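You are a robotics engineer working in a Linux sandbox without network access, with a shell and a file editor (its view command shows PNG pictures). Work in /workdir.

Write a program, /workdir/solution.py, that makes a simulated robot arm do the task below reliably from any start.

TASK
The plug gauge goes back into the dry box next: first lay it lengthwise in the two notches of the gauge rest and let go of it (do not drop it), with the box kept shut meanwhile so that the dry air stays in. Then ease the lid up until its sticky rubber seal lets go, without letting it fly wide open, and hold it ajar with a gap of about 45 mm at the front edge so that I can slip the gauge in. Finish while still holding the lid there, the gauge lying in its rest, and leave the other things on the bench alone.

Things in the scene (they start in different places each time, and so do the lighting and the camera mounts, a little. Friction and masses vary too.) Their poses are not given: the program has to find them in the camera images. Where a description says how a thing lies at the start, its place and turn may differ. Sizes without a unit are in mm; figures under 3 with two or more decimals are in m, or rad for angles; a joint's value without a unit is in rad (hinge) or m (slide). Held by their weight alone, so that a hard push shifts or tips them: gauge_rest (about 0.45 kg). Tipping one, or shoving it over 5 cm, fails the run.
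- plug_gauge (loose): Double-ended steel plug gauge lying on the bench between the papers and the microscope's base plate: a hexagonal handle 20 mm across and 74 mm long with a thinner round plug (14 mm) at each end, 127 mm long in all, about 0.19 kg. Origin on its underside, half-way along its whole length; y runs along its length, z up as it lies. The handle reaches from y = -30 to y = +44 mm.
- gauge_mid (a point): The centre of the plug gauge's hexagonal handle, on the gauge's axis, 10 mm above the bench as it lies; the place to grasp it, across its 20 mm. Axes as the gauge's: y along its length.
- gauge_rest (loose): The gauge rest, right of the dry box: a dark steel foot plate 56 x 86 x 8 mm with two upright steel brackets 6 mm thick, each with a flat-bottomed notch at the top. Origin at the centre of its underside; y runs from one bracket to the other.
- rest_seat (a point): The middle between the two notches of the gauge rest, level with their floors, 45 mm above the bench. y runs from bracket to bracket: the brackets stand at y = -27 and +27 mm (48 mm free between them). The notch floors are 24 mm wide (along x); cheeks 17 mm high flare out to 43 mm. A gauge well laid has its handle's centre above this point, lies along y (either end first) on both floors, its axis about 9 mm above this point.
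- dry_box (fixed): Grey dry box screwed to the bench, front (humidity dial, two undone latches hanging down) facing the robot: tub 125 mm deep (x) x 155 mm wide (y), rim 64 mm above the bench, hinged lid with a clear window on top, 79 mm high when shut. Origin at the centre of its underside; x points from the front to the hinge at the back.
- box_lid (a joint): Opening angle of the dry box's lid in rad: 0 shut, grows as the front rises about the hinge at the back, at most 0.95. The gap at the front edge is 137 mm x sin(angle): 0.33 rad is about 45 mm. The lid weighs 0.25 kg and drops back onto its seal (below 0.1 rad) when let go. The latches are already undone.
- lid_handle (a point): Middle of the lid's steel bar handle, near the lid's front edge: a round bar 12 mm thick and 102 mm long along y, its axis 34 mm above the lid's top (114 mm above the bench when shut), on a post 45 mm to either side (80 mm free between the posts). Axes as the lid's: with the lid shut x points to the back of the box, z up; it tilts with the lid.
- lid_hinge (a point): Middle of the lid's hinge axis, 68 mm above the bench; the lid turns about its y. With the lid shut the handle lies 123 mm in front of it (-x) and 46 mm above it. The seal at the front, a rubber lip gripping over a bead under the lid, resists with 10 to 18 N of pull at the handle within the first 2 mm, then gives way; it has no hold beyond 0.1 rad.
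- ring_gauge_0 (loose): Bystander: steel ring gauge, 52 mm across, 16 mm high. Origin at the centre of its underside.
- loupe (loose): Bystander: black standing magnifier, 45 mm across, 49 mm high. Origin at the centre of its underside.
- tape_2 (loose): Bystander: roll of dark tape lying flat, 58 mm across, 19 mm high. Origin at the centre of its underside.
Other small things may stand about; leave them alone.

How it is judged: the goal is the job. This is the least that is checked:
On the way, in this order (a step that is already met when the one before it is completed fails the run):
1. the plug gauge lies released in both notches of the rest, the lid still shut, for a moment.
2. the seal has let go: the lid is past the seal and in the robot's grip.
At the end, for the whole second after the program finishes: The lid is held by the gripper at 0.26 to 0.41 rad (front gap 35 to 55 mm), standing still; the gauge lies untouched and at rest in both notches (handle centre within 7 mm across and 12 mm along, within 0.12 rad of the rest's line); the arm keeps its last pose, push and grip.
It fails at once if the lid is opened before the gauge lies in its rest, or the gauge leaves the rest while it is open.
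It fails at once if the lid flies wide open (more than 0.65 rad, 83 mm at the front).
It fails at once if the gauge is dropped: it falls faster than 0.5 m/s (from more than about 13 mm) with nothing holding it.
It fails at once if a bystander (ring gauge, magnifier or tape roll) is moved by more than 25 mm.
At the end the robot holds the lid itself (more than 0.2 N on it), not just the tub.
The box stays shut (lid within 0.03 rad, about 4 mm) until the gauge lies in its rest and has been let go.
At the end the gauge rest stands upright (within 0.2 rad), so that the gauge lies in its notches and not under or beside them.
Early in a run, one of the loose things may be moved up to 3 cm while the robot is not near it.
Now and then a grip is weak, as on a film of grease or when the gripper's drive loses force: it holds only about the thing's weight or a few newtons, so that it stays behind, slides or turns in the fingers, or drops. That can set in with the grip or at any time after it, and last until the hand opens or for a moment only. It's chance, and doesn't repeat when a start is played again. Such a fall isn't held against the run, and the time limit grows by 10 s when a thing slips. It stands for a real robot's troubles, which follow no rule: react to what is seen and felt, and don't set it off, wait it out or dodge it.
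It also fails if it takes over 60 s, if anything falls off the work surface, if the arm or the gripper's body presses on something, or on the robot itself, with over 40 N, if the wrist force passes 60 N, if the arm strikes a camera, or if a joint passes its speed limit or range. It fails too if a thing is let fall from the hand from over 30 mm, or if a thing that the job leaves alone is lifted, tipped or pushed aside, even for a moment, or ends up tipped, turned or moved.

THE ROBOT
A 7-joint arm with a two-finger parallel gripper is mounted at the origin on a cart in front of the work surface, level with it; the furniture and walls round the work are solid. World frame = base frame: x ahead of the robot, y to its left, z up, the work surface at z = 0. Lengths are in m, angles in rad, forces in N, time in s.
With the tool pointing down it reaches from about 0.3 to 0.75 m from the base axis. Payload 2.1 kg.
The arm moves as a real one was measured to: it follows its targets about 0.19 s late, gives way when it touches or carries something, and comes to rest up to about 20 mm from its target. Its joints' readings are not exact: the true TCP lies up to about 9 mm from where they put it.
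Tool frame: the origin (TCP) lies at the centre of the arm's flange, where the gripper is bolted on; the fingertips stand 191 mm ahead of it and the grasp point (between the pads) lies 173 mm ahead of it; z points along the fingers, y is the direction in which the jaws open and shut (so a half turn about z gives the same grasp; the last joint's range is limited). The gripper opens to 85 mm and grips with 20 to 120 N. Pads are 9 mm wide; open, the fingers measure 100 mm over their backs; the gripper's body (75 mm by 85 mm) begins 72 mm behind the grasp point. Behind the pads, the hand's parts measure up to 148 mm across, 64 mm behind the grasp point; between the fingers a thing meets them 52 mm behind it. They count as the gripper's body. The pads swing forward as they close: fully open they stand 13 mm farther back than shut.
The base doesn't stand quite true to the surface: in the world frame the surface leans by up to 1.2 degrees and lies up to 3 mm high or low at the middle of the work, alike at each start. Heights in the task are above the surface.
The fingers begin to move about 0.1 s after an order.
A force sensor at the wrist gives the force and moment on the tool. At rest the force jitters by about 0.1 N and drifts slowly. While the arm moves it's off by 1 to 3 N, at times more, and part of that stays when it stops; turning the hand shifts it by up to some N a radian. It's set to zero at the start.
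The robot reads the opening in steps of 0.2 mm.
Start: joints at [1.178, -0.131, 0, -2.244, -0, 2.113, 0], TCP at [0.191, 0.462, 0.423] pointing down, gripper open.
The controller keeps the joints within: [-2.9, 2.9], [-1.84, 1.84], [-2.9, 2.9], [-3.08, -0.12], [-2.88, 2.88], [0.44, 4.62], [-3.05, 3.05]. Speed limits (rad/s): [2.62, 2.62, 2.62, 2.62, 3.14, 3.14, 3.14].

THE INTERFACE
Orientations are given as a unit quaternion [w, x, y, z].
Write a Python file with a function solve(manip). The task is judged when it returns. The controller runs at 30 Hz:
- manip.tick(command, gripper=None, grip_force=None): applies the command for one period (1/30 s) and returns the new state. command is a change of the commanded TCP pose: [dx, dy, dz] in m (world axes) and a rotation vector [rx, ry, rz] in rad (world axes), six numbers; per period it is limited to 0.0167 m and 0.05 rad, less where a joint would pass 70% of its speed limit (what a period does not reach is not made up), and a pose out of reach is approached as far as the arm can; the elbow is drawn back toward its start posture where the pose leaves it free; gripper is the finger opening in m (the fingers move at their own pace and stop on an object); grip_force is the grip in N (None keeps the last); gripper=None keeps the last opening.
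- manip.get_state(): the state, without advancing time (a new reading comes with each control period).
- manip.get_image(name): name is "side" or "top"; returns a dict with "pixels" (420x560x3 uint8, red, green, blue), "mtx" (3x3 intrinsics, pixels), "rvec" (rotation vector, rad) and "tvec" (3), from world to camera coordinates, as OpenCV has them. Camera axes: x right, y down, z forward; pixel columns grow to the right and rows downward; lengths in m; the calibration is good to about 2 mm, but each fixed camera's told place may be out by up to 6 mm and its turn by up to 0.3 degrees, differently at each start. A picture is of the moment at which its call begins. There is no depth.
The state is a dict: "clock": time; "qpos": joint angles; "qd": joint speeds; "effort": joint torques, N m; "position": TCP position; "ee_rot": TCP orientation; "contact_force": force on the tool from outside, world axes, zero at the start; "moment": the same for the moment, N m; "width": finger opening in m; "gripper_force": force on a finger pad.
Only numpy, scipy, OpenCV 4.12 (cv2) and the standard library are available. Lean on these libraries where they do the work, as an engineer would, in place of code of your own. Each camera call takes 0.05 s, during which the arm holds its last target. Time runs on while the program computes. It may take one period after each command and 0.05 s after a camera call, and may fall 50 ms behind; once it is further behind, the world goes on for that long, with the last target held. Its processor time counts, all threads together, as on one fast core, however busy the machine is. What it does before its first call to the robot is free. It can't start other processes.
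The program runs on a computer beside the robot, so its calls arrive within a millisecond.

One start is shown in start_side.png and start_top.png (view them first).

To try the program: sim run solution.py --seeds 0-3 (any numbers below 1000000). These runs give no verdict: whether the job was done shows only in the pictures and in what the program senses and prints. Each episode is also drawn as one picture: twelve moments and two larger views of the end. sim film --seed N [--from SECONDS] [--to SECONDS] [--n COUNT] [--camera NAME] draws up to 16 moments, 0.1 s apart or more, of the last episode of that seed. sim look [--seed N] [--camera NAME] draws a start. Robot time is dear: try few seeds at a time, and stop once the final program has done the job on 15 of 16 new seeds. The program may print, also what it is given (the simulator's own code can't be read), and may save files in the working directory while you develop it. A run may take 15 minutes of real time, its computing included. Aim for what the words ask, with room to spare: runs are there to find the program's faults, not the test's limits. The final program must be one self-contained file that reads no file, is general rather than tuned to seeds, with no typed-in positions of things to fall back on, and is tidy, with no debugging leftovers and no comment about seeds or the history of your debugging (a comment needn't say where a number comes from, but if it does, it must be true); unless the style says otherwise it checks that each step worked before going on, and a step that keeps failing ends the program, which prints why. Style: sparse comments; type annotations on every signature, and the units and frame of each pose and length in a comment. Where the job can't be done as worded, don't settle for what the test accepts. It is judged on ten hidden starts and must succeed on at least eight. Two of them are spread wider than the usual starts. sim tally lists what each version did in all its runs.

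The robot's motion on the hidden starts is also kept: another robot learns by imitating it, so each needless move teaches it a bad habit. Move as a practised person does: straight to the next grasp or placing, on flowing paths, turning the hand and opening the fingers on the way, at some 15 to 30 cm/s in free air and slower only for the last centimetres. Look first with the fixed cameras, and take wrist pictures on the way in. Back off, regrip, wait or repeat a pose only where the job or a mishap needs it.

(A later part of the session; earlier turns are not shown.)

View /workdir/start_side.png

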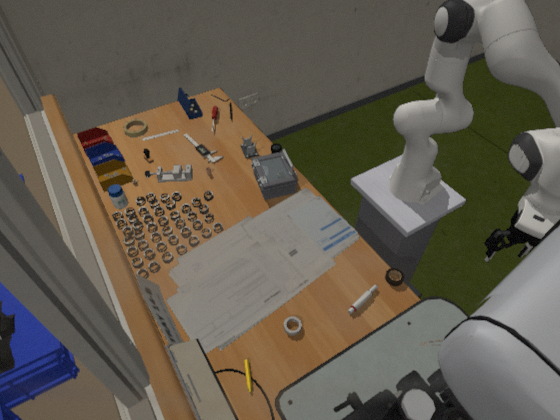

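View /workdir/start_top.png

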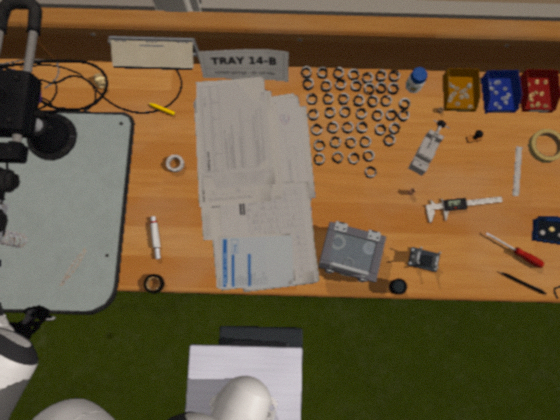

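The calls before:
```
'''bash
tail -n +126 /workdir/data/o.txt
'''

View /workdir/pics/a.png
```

```text
19.88 place [ 447.4 -476.3   67.6] [ 0.7 -0.4 11.9] r [3.1 1.8 0.2] b [  2.4  -2.6  11.3 -12.1 -11.8 -15.2] f [-1.7 -1.3  1.1] m [ 6.2  4.1 -2.0] 18.0 63
20.04 place [ 447.4 -476.3   67.5] [ 0.7 -0.4 11.8] r [3.1 1.8 0.3] b [  2.4  -2.6  11.3 -12.1 -11.8 -15.2] f [-2.0 -1.4  1.4] m [ 8.0  6.8 -1.8] 18.0 63
20.31 open [ 447.4 -476.3   67.5] [ 0.7 -0.5 11.8] r [3.1 1.7 0.5] b [  2.4  -2.6  11.3 -12.1 -11.8 -15.2] f [-2.2 -1.4  1.9] m [ 9.0  7.9 -1.9] 18.0 63
20.48 open [ 447.3 -476.6   67.2] [ 0.6 -0.7 11.5] r [3.5 2.1 0.6] b [  2.4  -2.6  11.3 -12.1 -11.8 -15.2] f [-1.7 -2.0 -0.1] m [-4.0 -6.8 -0.7] 36.4 0
20.64 open [ 447.3 -476.8   67.1] [ 0.6 -0.9 11.4] r [3.6 2.5 0.4] b [  2.4  -2.6  11.3 -12.1 -11.8 -15.2] f [-1.7 -1.9 -0.1] m [-4.6 -6.6 -0.3] 50.0 0
20.81 open [ 447.3 -476.7   67.1] [ 0.6 -0.9 11.4] r [3.6 2.6 0.2] b [  2.4  -2.6  11.3 -12.1 -11.8 -15.2] f [-1.5 -1.9 -0.2] m [-3.2 -6.7 -0.5] 50.0 0
21.07 up [ 447.3 -476.7   67.1] [ 0.6 -0.9 11.4] r [3.6 2.7 0.2] b [  2.4  -2.5  10.5 -11.8 -11.6 -15.2] f [-1.8 -1.9 -0.0] m [-4.1 -7.2 -1.0] 50.0 0
21.24 up [ 447.3 -476.7   66.9] [ 0.6 -0.8 11.2] r [3.4 2.5 0.1] b [  2.2  -2.2   6.8 -10.7 -10.7 -15.2] f [-1.8 -1.7  0.0] m [-3.9 -7.3 -0.1] 50.0 0
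21.41 up [ 447.3 -476.7   66.9] [ 0.6 -0.8  6.8] r [ 3.4  2.5 -0.0] b [  2.0  -2.0   3.6  -9.6  -9.9 -15.1] f [-1.8 -1.9 -0.6] m [-2.3 -6.0  0.1] 50.0 0
21.57 up [ 449.8 -478.9   76.1] [ 3.0 -3.0 -5.6] r [11.6 10.4 -0.4] b [  1.5  -1.5   4.4  -7.7  -8.3 -15.2] f [-2.5 -1.4 -1.5] m [-3.9 -7.1 -0.9] 50.0 0
21.74 up [ 452.1 -480.2  108.6] [ 5.4 -4.4 -9.2] r [12.8 14.4 -1.1] b [  0.2  -0.2   9.6  -3.4  -4.2 -15.5] f [-1.2 -2.3 -1.0] m [-3.0 -6.8 -0.7] 50.0 0
21.91 up [ 452.1 -479.7  154.2] [ 5.4 -3.8  0.2] r [10.8 16.2 -1.3] b [ -1.7   1.2  14.1   0.6   0.8 -15.9] f [-1.5 -1.3 -0.3] m [-4.5 -7.0 -0.1] 50.0 0
22.07 tobox [ 449.4 -477.3  186.3] [ 2.6 -1.5 10.7] r [ 9.5 16.2 -1.0] b [ -3.2   2.2  13.9   4.0   6.3 -16.3] f [-1.5 -1.8  0.8] m [-2.9 -5.0 -0.9] 50.0 0
22.24 tobox [ 446.8 -475.4  192.7] [ 0.1  0.4 12.7] r [ 6.2 11.2  6.1] b [ -3.6   2.4  10.1   6.8  11.2 -16.6] f [-2.0 -2.0 -0.3] m [-3.0 -3.7  0.4] 50.0 0
22.41 tobox [ 445.8 -472.7  189.3] [-0.5  1.1  9.3] r [ 1.2  3.8 30.5] b [ -3.6   2.3   6.2   8.2  13.9 -16.8] f [-2.2 -2.1  0.6] m [-8.4 -5.9  0.0] 50.0 0
22.57 tobox [ 444.5 -462.4  181.4] [ 0.8 -0.4  1.4] r [-11.1 -10.3  70.2] b [ -3.7   2.9   4.1   7.3  13.6 -14.5] f [-2.1 -3.4  0.2] m [-14.3 -10.0   0.9] 50.0 0
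22.74 tobox [ 441.8 -440.2  174.7] [ 3.3 -2.4 -5.3] r [-21.7 -21.9 109.7] b [-4.6  4.8  4.7  1.6  8.3 -5.8] f [ 0.0 -2.3 -0.3] m [-16.1 -11.7   0.4] 50.0 0
22.91 tobox [ 437.7 -406.4  175.0] [ 6.5 -2.5 -5.0] r [-22.3 -19.5 117.0] b [-6.6  8.0  6.6 -6.2  1.4  8.0] f [-1.9 -2.2  0.5] m [-13.0 -10.5   0.9] 50.0 0
23.07 tobox [ 430.2 -364.6  179.4] [ 7.1  1.8 -0.6] r [-18.4 -13.7  97.1] b [ -9.5  10.9   7.7 -13.4  -4.1  20.8] f [-1.9 -1.2 -0.9] m [ -6.0 -10.3  -0.4] 50.0 0
23.24 tobox [ 419.1 -325.2  183.2] [3.3 7.4 3.2] r [-11.0  -9.5  61.9] b [-12.0  11.8   7.3 -18.7  -7.9  29.6] f [-1.3 -1.3 -0.2] m [ 1.3 -8.6 -1.0] 50.0 0
23.41 tobox [ 407.5 -298.0  184.3] [-3.1 10.3  4.3] r [-2.5 -6.1 24.4] b [-12.6  10.4   6.1 -21.3 -10.6  33.8] f [-0.9 -1.9 -0.2] m [ 5.5 -5.6 -0.8] 50.0 0
23.68 boxdown [ 397.9 -285.3  182.6] [-10.1  11.2   2.6] r [ 5.5 -0.4 -7.4] b [-11.0   7.8   4.7 -21.3 -12.1  34.4] f [-1.5 -1.9  0.0] m [ 0.2 -5.7 -0.1] 50.0 0
23.84 boxdown [ 398.0 -285.4  182.0] [-9.6  9.1  2.0] r [  6.9   1.5 -10.6] b [ -7.7   4.6   4.0 -19.3 -12.1  31.1] f [-1.3 -1.7  0.0] m [-1.0 -6.3 -1.0] 50.0 0
24.01 boxdown [ 399.3 -286.4  181.6] [-8.3  8.1  4.0] r [  9.7   5.6 -10.5] b [ -4.6   1.7   3.0 -16.6 -11.1  27.6] f [-1.1 -1.9  0.6] m [-0.3 -6.1 -0.9] 50.0 0
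24.18 boxdown [ 401.3 -288.7  172.7] [-6.2  5.8  6.4] r [10.6  9.4 -8.7] b [ -2.2  -0.7   0.5 -13.1  -8.6  24.3] f [-1.2 -2.0  0.8] m [-1.6 -5.2 -0.9] 50.0 0
24.34 boxdown [ 403.2 -291.1  152.0] [-4.4  3.3  4.5] r [ 6.2  8.4 -6.0] b [ -0.4  -2.3  -2.7 -10.0  -5.4  21.8] f [-1.1 -2.1 -0.9] m [-1.7 -6.0 -0.8] 50.0 0
24.51 boxdown [ 404.4 -293.1  127.9] [-3.1  1.4 -0.7] r [-0.2  3.1 -4.9] b [ 0.9 -3.2 -4.8 -8.8 -3.3 20.0] f [-1.9 -2.5  0.6] m [-2.8 -6.5 -0.6] 50.0 0
24.68 boxdown [ 404.7 -293.7  111.3] [-2.8  0.8 -6.0] r [-5.0 -2.1 -5.4] b [ 1.9 -3.5 -4.6 -9.6 -3.0 18.3] f [-0.4 -2.9 -0.4] m [-3.3 -8.3 -1.4] 50.0 0
24.84 boxdown [ 405.1 -293.5  107.1] [-2.4  1.0 -7.9] r [-5.9 -3.3 -6.5] b [  2.8  -3.8  -2.4 -11.5  -4.0  16.4] f [-1.4 -2.1 -0.3] m [-2.1 -5.8 -0.3] 50.0 0
25.01 boxdown [ 406.3 -293.7  107.9] [-1.2  0.8 -7.1] r [-4.2 -1.5 -7.7] b [  3.4  -4.1   0.2 -13.2  -4.8  14.0] f [-1.4 -1.9  0.1] m [-2.3 -7.9 -1.2] 50.0 0
25.27 boxclose [ 408.7 -295.2  109.9] [ 1.1 -0.7 -5.1] r [-0.8  2.4 -8.2] b [  3.6  -4.3   2.0 -14.2  -5.0  11.9] f [-1.1 -2.2 -0.2] m [-3.0 -7.0 -0.5] 50.0 0
25.34 boxclose [ 409.0 -295.5  110.3] [ 1.5 -1.0 -4.7] r [-0.3  3.1 -8.2] b [  3.6  -4.3   2.0 -14.2  -5.0  11.9] f [-1.4 -2.2 -0.1] m [-2.9 -7.5 -0.5] 50.0 0
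25.41 boxclose [ 409.1 -295.6  110.4] [ 1.6 -1.1 -4.6] r [-0.1  3.3 -8.1] b [  3.6  -4.3   2.0 -14.2  -5.0  11.9] f [-1.3 -2.1 -0.3] m [-3.3 -6.4 -0.7] 41.5 0
25.44 boxclose [ 409.1 -295.7  110.4] [ 1.6 -1.2 -4.6] r [ 0.1  3.3 -8.1] b [  3.6  -4.3   2.0 -14.2  -5.0  11.9] f [-1.3 -2.1 -0.3] m [-2.7 -7.0 -1.4] 36.5 0
25.48 boxclose [ 409.1 -295.7  110.4] [ 1.6 -1.2 -4.6] r [ 0.1  3.3 -8.1] b [  3.6  -4.3   2.0 -14.2  -5.0  11.9] f [-1.3 -2.3 -0.2] m [-3.0 -7.7 -1.6] 31.6 0
25.54 boxclose [ 409.1 -295.7  110.4] [ 1.6 -1.2 -4.6] r [ 0.1  3.3 -8.1] b [  3.6  -4.3   2.0 -14.2  -5.0  11.9] f [-1.3 -2.3 -0.3] m [-3.1 -6.8 -1.5] 21.6 0
25.61 boxclose [ 409.8 -295.9  110.6] [ 2.2 -1.5 -4.4] r [ 1.4  5.1 -8.4] b [  3.6  -4.3   2.0 -14.2  -5.0  11.9] f [11.3  1.8 -6.5] m [ 146.8 -395.6   -2.4] 11.6 8
25.68 boxclose [ 410.6 -295.9  111.0] [ 3.1 -1.5 -4.0] r [  4.6   5.2 -13.2] b [  3.6  -4.3   2.0 -14.2  -5.0  11.9] f [-2.0 -0.3 -0.1] m [55.8 12.1  0.8] 8.3 83
25.74 boxclose [ 410.6 -295.9  110.9] [ 3.0 -1.4 -4.1] r [  4.6   5.1 -13.2] b [  3.6  -4.3   2.0 -14.2  -5.0  11.9] f [-2.5 -0.2 -0.9] m [50.6 26.6  1.4] 8.3 83
25.77 boxclose [ 410.6 -295.9  110.9] [ 3.1 -1.4 -4.1] r [  4.6   5.1 -13.3] b [  3.6  -4.3   2.0 -14.2  -5.0  11.9] f [-2.6 -0.5 -0.4] m [41.5 33.2  2.7] 8.3 83
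25.81 boxclose [ 410.6 -295.9  111.0] [ 3.1 -1.5 -4.0] r [  4.7   5.2 -13.3] b [  3.6  -4.3   2.0 -14.2  -5.0  11.9] f [-2.6 -0.5 -0.3] m [42.8 31.1  1.8] 8.3 83
25.88 boxclose [ 410.6 -295.9  110.9] [ 3.1 -1.4 -4.1] r [  4.7   5.0 -13.3] b [  3.6  -4.3   2.0 -14.2  -5.0  11.9] f [-2.8 -0.5 -0.6] m [45.5 31.7  1.7] 8.3 83
25.94 boxclose [ 410.6 -295.9  110.9] [ 3.1 -1.4 -4.1] r [  4.8   5.0 -13.2] b [  3.6  -4.3   2.0 -14.2  -5.0  11.9] f [-2.7 -0.6 -0.5] m [45.4 30.0  2.4] 8.3 83
26.01 boxclose [ 410.7 -295.9  110.9] [ 3.1 -1.4 -4.1] r [  4.9   5.0 -13.5] b [  3.6  -4.3   2.0 -14.2  -5.0  11.9] f [-2.7 -0.6 -0.5] m [45.5 32.0  1.2] 8.3 83
26.07 boxclose [ 410.6 -295.9  110.9] [ 3.1 -1.4 -4.1] r [  4.9   4.9 -13.4] b [  3.6  -4.3   2.0 -14.2  -5.0  11.9] f [-2.8 -0.6 -0.3] m [46.8 30.5  1.7] 8.3 83
26.11 boxclose [ 410.7 -295.9  111.0] [ 3.1 -1.4 -4.0] r [  5.0   5.0 -13.5] b [  3.6  -4.3   2.0 -14.2  -5.0  11.9] f [-2.7 -0.6 -0.3] m [46.4 30.9  1.5] 8.3 83
26.14 boxclose [ 410.6 -296.0  111.0] [ 3.1 -1.5 -4.0] r [  5.0   4.9 -13.3] b [  3.6  -4.3   2.0 -14.2  -5.0  11.9] f [-2.8 -0.5 -0.4] m [47.4 31.6  1.3] 8.3 83
26.21 boxclose [ 410.7 -295.9  110.9] [ 3.1 -1.4 -4.1] r [  5.0   4.9 -13.6] b [  3.6  -4.3   2.0 -14.2  -5.0  11.9] f [-2.7 -0.5 -0.2] m [47.0 30.8  2.1] 8.3 83
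26.38 pull [ 410.6 -295.9  110.9] [ 3.1 -1.4 -4.1] r [  5.1   4.7 -13.5] b [  3.6  -4.3   2.0 -14.2  -5.0  11.9] f [-2.6 -0.5 -0.0] m [46.8 31.9  1.4] 8.3 83
26.44 pull [ 410.7 -295.9  110.9] [ 3.1 -1.4 -4.1] r [  5.2   4.8 -13.7] b [  3.6  -4.3   2.0 -14.2  -5.0  11.9] f [-2.8 -0.4 -0.3] m [47.1 31.2  1.1] 8.3 83
26.51 pull [ 410.6 -295.9  110.9] [ 3.1 -1.4 -4.1] r [  5.2   4.6 -13.7] b [  3.6  -4.3   2.0 -14.2  -5.0  11.9] f [-2.6 -0.5  0.0] m [45.0 33.3  1.5] 8.3 83
26.54 pull [ 410.6 -295.9  110.9] [ 3.1 -1.4 -4.1] r [  5.2   4.6 -13.7] b [  3.6  -4.3   2.0 -14.2  -5.0  11.9] f [-2.7 -0.4 -0.0] m [44.1 34.2  2.0] 8.3 83
26.57 pull [ 410.6 -295.9  110.9] [ 2.9 -1.4 -4.6] r [  5.2   4.6 -13.6] b [  3.6  -4.3   2.0 -14.2  -5.0  11.9] f [-2.9 -0.7 -0.1] m [42.7 35.4  1.3] 8.3 83
26.64 pull [ 410.7 -295.9  110.9] [ 2.6 -1.4 -5.4] r [  5.3   4.7 -13.6] b [  3.6  -4.3   2.0 -14.2  -5.0  11.9] f [-3.0 -0.6 -0.0] m [40.8 36.7  1.9] 8.3 83
26.71 pull [ 410.6 -295.9  110.9] [ 2.2 -1.4 -6.3] r [  5.3   4.6 -13.7] b [  3.6  -4.3   2.0 -14.2  -5.0  11.9] f [-2.8 -0.7  0.1] m [37.5 38.7  1.0] 8.3 83
26.77 pull [ 410.6 -295.9  110.9] [ 1.9 -1.5 -7.2] r [  5.5   4.6 -13.8] b [  3.6  -4.3   2.0 -14.2  -5.0  11.9] f [-2.9 -1.0 -0.5] m [35.2 39.0 -0.2] 8.3 83
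26.84 pull [ 410.7 -295.9  111.0] [ 1.6 -1.5 -8.1] r [  5.5   4.6 -13.8] b [  3.6  -4.3   2.0 -14.2  -5.0  11.9] f [-3.0 -1.1 -0.9] m [31.1 37.7 -0.3] 8.3 83
26.88 pull [ 410.7 -295.9  111.0] [ 1.4 -1.5 -8.5] r [  5.5   4.6 -13.8] b [  3.6  -4.3   2.0 -14.2  -5.0  11.9] f [-2.9 -1.0 -1.1] m [28.8 39.4  0.1] 8.3 83
26.91 pull [ 410.7 -295.9  111.0] [ 1.2 -1.5 -9.0] r [  5.5   4.6 -13.9] b [  3.6  -4.3   2.0 -14.2  -5.0  11.9] f [-2.8 -1.2 -1.1] m [27.7 38.2 -0.3] 8.3 83
26.98 pull [ 410.7 -295.8  111.0] [ 0.8 -1.5 -9.8] r [  5.6   4.6 -13.9] b [  3.6  -4.3   2.0 -14.2  -5.0  11.9] f [-2.9 -1.4 -1.5] m [24.2 38.4 -1.1] 8.3 83
27.04 pull [ 410.7 -295.9  111.0] [  0.5  -1.5 -10.7] r [  5.7   4.6 -13.9] b [  3.6  -4.3   2.0 -14.2  -5.0  11.9] f [-3.0 -1.5 -2.0] m [20.7 44.9  1.3] 8.3 83
27.11 pull [ 410.8 -295.9  111.2] [  0.1  -1.5 -11.4] r [  5.9   4.7 -14.0] b [  3.6  -4.3   2.0 -14.2  -5.0  11.9] f [-3.1 -1.5 -2.1] m [22.1 48.7  0.9] 8.3 83
27.18 pull [ 410.9 -295.8  111.4] [ -0.2  -1.5 -12.1] r [  5.9   4.6 -14.2] b [  3.6  -4.3   2.0 -14.2  -5.0  11.9] f [-2.5 -2.3 -4.4] m [ 1.8 40.1  1.0] 8.3 82
27.21 pull [ 410.9 -295.8  111.4] [ -0.4  -1.5 -12.5] r [  5.9   4.6 -14.2] b [  3.6  -4.3   2.0 -14.2  -5.0  11.9] f [-2.4 -1.8 -4.6] m [10.5 26.1  2.0] 8.3 82
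27.24 pull [ 410.9 -295.9  111.4] [ -0.6  -1.6 -12.9] r [  6.0   4.6 -14.1] b [  3.6  -4.3   2.0 -14.2  -5.0  11.9] f [-2.8 -2.4 -4.3] m [-2.1 38.0 -0.7] 8.3 83
27.31 pull [ 410.9 -295.9  111.5] [ -1.0  -1.6 -13.7] r [  6.0   4.5 -14.3] b [  3.6  -4.3   2.0 -14.2  -5.0  11.9] f [-2.6 -2.5 -5.4] m [-5.7 30.5 -1.3] 8.3 82
27.38 pull [ 410.9 -295.9  111.5] [ -1.4  -1.6 -14.6] r [  5.9   4.3 -14.3] b [  3.6  -4.3   2.0 -14.2  -5.0  11.9] f [-2.1 -2.9 -6.5] m [-15.1  23.0  -1.3] 8.3 82
27.44 pull [ 411.0 -295.9  111.6] [ -1.7  -1.6 -15.3] r [  5.9   4.2 -14.5] b [  3.6  -4.3   2.0 -14.2  -5.0  11.9] f [-1.8 -3.1 -7.6] m [-23.2  16.4  -0.6] 8.3 82
27.51 pull [ 411.0 -295.9  111.6] [ -2.2  -1.6 -16.2] r [  5.9   4.1 -14.5] b [  3.6  -4.3   2.0 -14.2  -5.0  11.9] f [-1.6 -3.3 -8.6] m [-31.8  10.8   0.1] 8.3 82
27.54 pull [ 411.0 -295.8  111.6] [ -2.4  -1.6 -16.6] r [  5.8   4.0 -14.4] b [  3.6  -4.3   2.0 -14.2  -5.0  11.9] f [-1.7 -3.5 -9.4] m [-35.5   7.1  -0.2] 8.3 82
27.57 pull [ 411.0 -295.8  111.6] [ -2.6  -1.6 -17.0] r [  5.8   3.9 -14.5] b [  3.6  -4.3   2.0 -14.2  -5.0  11.9] f [-1.5 -3.8 -9.8] m [-41.6   4.3  -0.7] 8.3 82
27.64 pull [ 411.0 -295.8  111.7] [ -3.0  -1.6 -17.8] r [  5.7   3.8 -14.5] b [  3.6  -4.3   2.0 -14.2  -5.0  11.9] f [ -1.4  -4.0 -10.7] m [-49.5  -1.5  -0.1] 8.3 82
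27.71 pull [ 411.0 -295.9  111.7] [ -3.5  -1.7 -18.6] r [  5.8   3.7 -14.5] b [  3.6  -4.3   2.0 -14.2  -5.0  11.9] f [ -1.0  -4.5 -11.8] m [-58.1  -7.9   0.2] 8.3 82
27.77 pull [ 411.0 -295.9  111.8] [ -3.8  -1.7 -19.4] r [  5.8   3.6 -14.5] b [  3.6  -4.3   2.0 -14.2  -5.0  11.9] f [ -0.9  -4.7 -12.6] m [-66.1 -11.9  -1.3] 8.3 82
27.84 pull [ 411.0 -295.8  111.8] [ -4.3  -1.7 -20.3] r [  5.6   3.3 -14.6] b [  3.6  -4.3   2.0 -14.2  -5.0  11.9] f [ -1.0  -4.6 -13.0] m [-66.0 -12.1  -1.5] 8.3 82
27.88 pull [ 411.0 -295.9  111.9] [ -4.5  -1.7 -20.6] r [  5.4   3.1 -14.6] b [  3.6  -4.3   2.0 -14.2  -5.0  11.9] f [ -0.9  -4.8 -13.2] m [-66.3 -10.9  -0.4] 8.3 82
27.91 pull [ 411.1 -295.8  111.9] [ -4.7  -1.7 -21.0] r [  5.2   2.7 -14.7] b [  3.6  -4.3   2.0 -14.2  -5.0  11.9] f [ -1.1  -4.6 -12.6] m [-67.3  -3.0   0.2] 8.3 82
27.98 pull [ 411.3 -295.9  112.4] [ -5.0  -1.8 -21.3] r [  4.8   1.9 -14.9] b [  3.6  -4.3   2.0 -14.2  -5.0  11.9] f [ -1.8  -4.3 -10.7] m [-48.8  21.5   0.7] 8.3 82
28.04 pull [ 411.6 -295.9  113.2] [ -5.2  -1.8 -21.3] r [  3.5   0.2 -15.3] b [  3.6  -4.3   2.0 -14.2  -5.0  11.9] f [-3.1 -3.1 -8.4] m [-29.3  49.7   0.6] 8.3 82
28.11 pull [ 412.0 -295.9  114.4] [ -5.2  -1.8 -21.0] r [  2.1  -1.9 -15.9] b [  3.6  -4.3   2.0 -14.2  -5.0  11.9] f [-3.5 -2.9 -6.9] m [-15.3  75.0   0.6] 8.3 82
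28.18 pull [ 412.5 -295.9  115.6] [ -5.2  -1.8 -20.6] r [  0.6  -4.1 -16.4] b [  3.6  -4.3   2.0 -14.2  -5.0  11.9] f [-3.6 -2.2 -6.0] m [-4.7 90.3 -0.3] 8.3 82
28.21 pull [ 412.8 -295.9  116.3] [ -5.2  -1.9 -20.3] r [  0.0  -5.0 -16.7] b [  3.6  -4.3   2.0 -14.2  -5.0  11.9] f [-4.0 -2.4 -5.4] m [-1.2 94.9 -0.3] 8.3 82
28.24 pull [ 413.1 -295.9  117.1] [ -5.1  -1.8 -20.0] r [ -0.4  -5.6 -17.1] b [  3.6  -4.3   2.0 -14.2  -5.0  11.9] f [-4.0 -2.4 -5.2] m [ 1.6 98.8 -0.4] 8.3 82
28.31 pull [ 413.8 -295.8  118.8] [ -5.0  -1.8 -19.1] r [ -0.9  -6.3 -17.9] b [  3.6  -4.3   2.0 -14.2  -5.0  11.9] f [-4.0 -1.5 -3.8] m [  6.8 105.2  -0.4] 8.3 83
28.38 pull [ 414.7 -295.9  121.0] [ -4.5  -1.9 -17.7] r [ -0.4  -5.9 -19.1] b [  3.6  -4.3   2.0 -14.2  -5.0  11.9] f [-3.8 -1.6 -1.8] m [ 13.7 109.1  -2.0] 8.3 83
28.44 pull [ 415.7 -295.8  123.2] [ -4.0  -1.8 -16.3] r [  0.1  -5.3 -20.2] b [  3.6  -4.3   2.0 -14.2  -5.0  11.9] f [-2.7 -2.8 -5.8] m [-30.1 111.6  -3.1] 8.3 82
28.51 pull [ 416.0 -295.8  123.8] [ -4.3  -1.9 -16.5] r [ -0.1  -5.7 -20.6] b [  3.6  -4.3   2.0 -14.2  -5.0  11.9] f [-2.1 -2.9 -7.4] m [-35.3  84.7  -3.2] 8.3 82
28.54 pull [ 416.0 -295.8  123.9] [ -4.5  -1.9 -16.9] r [ -0.1  -5.7 -20.6] b [  3.6  -4.3   2.0 -14.2  -5.0  11.9] f [-2.5 -3.1 -6.9] m [-35.0  94.8  -5.5] 8.3 82
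28.57 pull [ 416.1 -295.8  123.9] [ -4.7  -1.9 -17.2] r [  0.0  -5.6 -20.7] b [  3.6  -4.3   2.0 -14.2  -5.0  11.9] f [-2.3 -2.9 -7.2] m [-28.4  88.1  -3.5] 8.3 82
28.64 pull [ 416.1 -295.8  124.0] [ -5.2  -1.9 -18.0] r [ -0.1  -5.8 -20.7] b [  3.6  -4.3   2.0 -14.2  -5.0  11.9] f [-2.6 -3.3 -7.4] m [-37.3  92.6  -4.0] 8.3 82
28.71 pull [ 416.2 -295.8  124.2] [ -5.7  -1.9 -18.6] r [ -0.2  -6.1 -20.9] b [  3.6  -4.3   2.0 -14.2  -5.0  11.9] f [-2.8 -3.0 -7.3] m [-37.8  95.8  -3.8] 8.3 82
28.77 pull [ 416.4 -295.8  124.6] [ -6.0  -2.0 -19.0] r [ -0.6  -6.6 -21.1] b [  3.6  -4.3   2.0 -14.2  -5.0  11.9] f [-2.6 -3.2 -7.2] m [-38.6 101.1  -3.5] 8.3 82
28.84 pull [ 416.5 -295.8  125.0] [ -6.4  -2.0 -19.3] r [ -1.0  -7.3 -21.3] b [  3.6  -4.3   2.0 -14.2  -5.0  11.9] f [-2.9 -3.3 -7.7] m [-39.8 106.2  -3.9] 8.3 82
28.88 pull [ 416.7 -295.8  125.3] [ -6.5  -2.0 -19.4] r [ -1.2  -7.6 -21.5] b [  3.6  -4.3   2.0 -14.2  -5.0  11.9] f [-3.0 -3.0 -7.6] m [-37.1 108.9  -3.0] 8.3 82
28.91 pull [ 416.8 -295.8  125.5] [ -6.7  -2.0 -19.6] r [ -1.5  -8.0 -21.7] b [  3.6  -4.3   2.0 -14.2  -5.0  11.9] f [-3.0 -3.2 -7.7] m [-40.0 110.8  -4.1] 8.3 82
28.98 pull [ 417.1 -295.8  126.1] [ -7.0  -2.0 -19.8] r [ -1.9  -8.8 -22.0] b [  3.6  -4.3   2.0 -14.2  -5.0  11.9] f [-3.1 -3.5 -7.7] m [-41.9 114.4  -3.2] 8.3 82
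29.04 pull [ 417.4 -295.8  126.6] [ -7.3  -2.0 -20.1] r [ -2.4  -9.4 -22.2] b [  3.6  -4.3   2.0 -14.2  -5.0  11.9] f [-3.1 -3.5 -7.6] m [-44.5 117.1  -3.8] 8.3 82
29.11 pull [ 417.6 -295.7  127.1] [ -7.6  -2.0 -20.4] r [ -2.8 -10.1 -22.7] b [  3.6  -4.3   2.0 -14.2  -5.0  11.9] f [-3.0 -3.4 -7.7] m [-44.5 121.6  -3.6] 8.3 82
29.18 pull [ 417.9 -295.8  127.6] [ -7.9  -2.1 -20.6] r [ -3.2 -10.7 -23.0] b [  3.6  -4.3   2.0 -14.2  -5.0  11.9] f [-3.4 -3.5 -8.2] m [-45.7 124.7  -3.6] 8.3 82
29.21 pull [ 418.0 -295.8  127.9] [ -8.1  -2.1 -20.7] r [ -3.3 -11.0 -23.1] b [  3.6  -4.3   2.0 -14.2  -5.0  11.9] f [-3.7 -3.5 -8.2] m [-46.4 125.5  -4.0] 8.3 82
29.24 pull [ 418.1 -295.8  128.1] [ -8.2  -2.1 -20.9] r [ -3.5 -11.4 -23.4] b [  3.6  -4.3   2.0 -14.2  -5.0  11.9] f [-3.4 -3.4 -8.1] m [-49.2 126.3  -4.5] 8.3 82
29.31 pull [ 418.4 -295.8  128.7] [ -8.6  -2.1 -21.1] r [ -3.8 -12.1 -23.8] b [  3.6  -4.3   2.0 -14.2  -5.0  11.9] f [-3.5 -3.5 -7.8] m [-48.7 129.9  -4.5] 8.3 82
29.38 pull [ 418.7 -295.7  129.2] [ -8.8  -2.1 -21.3] r [ -4.0 -12.7 -24.1] b [  3.6  -4.3   2.0 -14.2  -5.0  11.9] f [-3.5 -3.7 -8.1] m [-50.5 132.3  -4.6] 8.3 82
29.44 pull [ 419.0 -295.7  129.7] [ -9.2  -2.1 -21.6] r [ -4.2 -13.5 -24.2] b [  3.6  -4.3   2.0 -14.2  -5.0  11.9] f [-3.3 -3.5 -8.4] m [-51.3 135.2  -3.6] 8.3 82
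29.51 pull [ 419.2 -295.7  130.1] [ -9.6  -2.2 -21.9] r [ -4.3 -14.0 -24.2] b [  3.6  -4.3   2.0 -14.2  -5.0  11.9] f [-3.5 -3.7 -8.5] m [-51.5 135.1  -4.3] 8.3 82
29.54 pull [ 419.3 -295.7  130.3] [ -9.7  -2.1 -22.1] r [ -4.3 -14.1 -24.3] b [  3.6  -4.3   2.0 -14.2  -5.0  11.9] f [-3.7 -3.6 -8.2] m [-50.4 138.2  -2.9] 8.3 82
29.57 pull [ 419.3 -295.8  130.3] [ -9.8  -2.2 -22.1] r [ -4.4 -14.3 -24.2] b [  3.6  -4.3   2.0 -14.2  -5.0  11.9] f [-3.6 -3.4 -8.3] m [-50.4 134.4  -3.2] 8.3 82
29.64 pull [ 419.4 -295.7  130.4] [ -9.7  -2.1 -22.0] r [ -4.4 -14.5 -24.4] b [  3.6  -4.3   2.0 -14.2  -5.0  11.9] f [-3.4 -3.4 -8.7] m [-50.5 134.2  -3.3] 8.3 82
29.71 pull [ 419.4 -295.7  130.4] [ -9.7  -2.2 -22.0] r [ -4.4 -14.5 -24.3] b [  3.6  -4.3   2.0 -14.2  -5.0  11.9] f [-3.2 -3.6 -8.4] m [-50.1 134.3  -4.2] 8.3 82
29.77 pull [ 419.4 -295.7  130.4] [ -9.7  -2.1 -22.0] r [ -4.4 -14.6 -24.4] b [  3.6  -4.3   2.0 -14.2  -5.0  11.9] f [-3.3 -3.5 -8.4] m [-50.0 133.2  -4.2] 8.3 82
29.84 pull [ 419.4 -295.7  130.4] [ -9.7  -2.2 -21.9] r [ -4.3 -14.5 -24.3] b [  3.6  -4.3   2.0 -14.2  -5.0  11.9] f [-3.4 -3.5 -8.4] m [-49.7 133.2  -3.9] 8.3 82
29.98 hold [ 419.4 -295.7  130.4] [ -9.7  -2.2 -22.0] r [ -4.3 -14.6 -24.3] b [  3.6  -4.3   2.0 -14.2  -5.0  11.9] f [-3.5 -3.4 -8.2] m [-48.4 134.7  -3.7] 8.3 82
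30.14 hold [ 419.4 -295.7  130.4] [ -9.7  -2.2 -21.9] r [ -4.3 -14.6 -24.3] b [  3.6  -4.3   2.0 -14.2  -5.0  11.9] f [-3.3 -3.5 -8.2] m [-48.5 134.3  -3.8] 8.3 82
30.31 hold [ 419.4 -295.7  130.4] [ -9.7  -2.2 -21.9] r [ -4.2 -14.6 -24.4] b [  3.6  -4.3   2.0 -14.2  -5.0  11.9] f [-3.5 -3.5 -8.2] m [-46.9 134.5  -3.2] 8.3 82
30.48 hold [ 419.4 -295.8  130.4] [ -9.7  -2.2 -21.9] r [ -4.1 -14.6 -24.4] b [  3.6  -4.3   2.0 -14.2  -5.0  11.9] f [-3.4 -3.6 -8.3] m [-46.9 135.1  -4.0] 8.3 82
30.64 hold [ 419.4 -295.7  130.4] [ -9.7  -2.2 -21.9] r [ -4.1 -14.8 -24.4] b [  3.6  -4.3   2.0 -14.2  -5.0  11.9] f [-3.5 -3.5 -8.2] m [-47.4 134.7  -4.2] 8.3 82
30.81 hold [ 419.4 -295.7  130.4] [ -9.7  -2.2 -21.9] r [ -4.1 -14.8 -24.3] b [  3.6  -4.3   2.0 -14.2  -5.0  11.9] f [-3.4 -3.2 -8.5] m [-46.3 134.8  -4.3] 8.3 82
30.98 hold [ 419.4 -295.7  130.5] [ -9.7  -2.2 -21.9] r [ -3.9 -14.8 -24.5] b [  3.6  -4.3   2.0 -14.2  -5.0  11.9] f [-3.4 -3.4 -8.0] m [-46.9 134.4  -3.4] 8.3 82
31.14 hold [ 419.4 -295.7  130.5] [ -9.6  -2.2 -21.9] r [ -3.9 -14.8 -24.5] b [  3.6  -4.3   2.0 -14.2  -5.0  11.9] f [-3.4 -3.5 -8.2] m [-46.4 134.4  -4.4] 8.3 82
31.31 hold [ 419.4 -295.8  130.5] [ -9.6  -2.2 -21.9] r [ -3.9 -14.8 -24.3] b [  3.6  -4.3   2.0 -14.2  -5.0  11.9] f [-3.4 -3.3 -8.1] m [-46.5 134.2  -4.7] 8.3 82
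```

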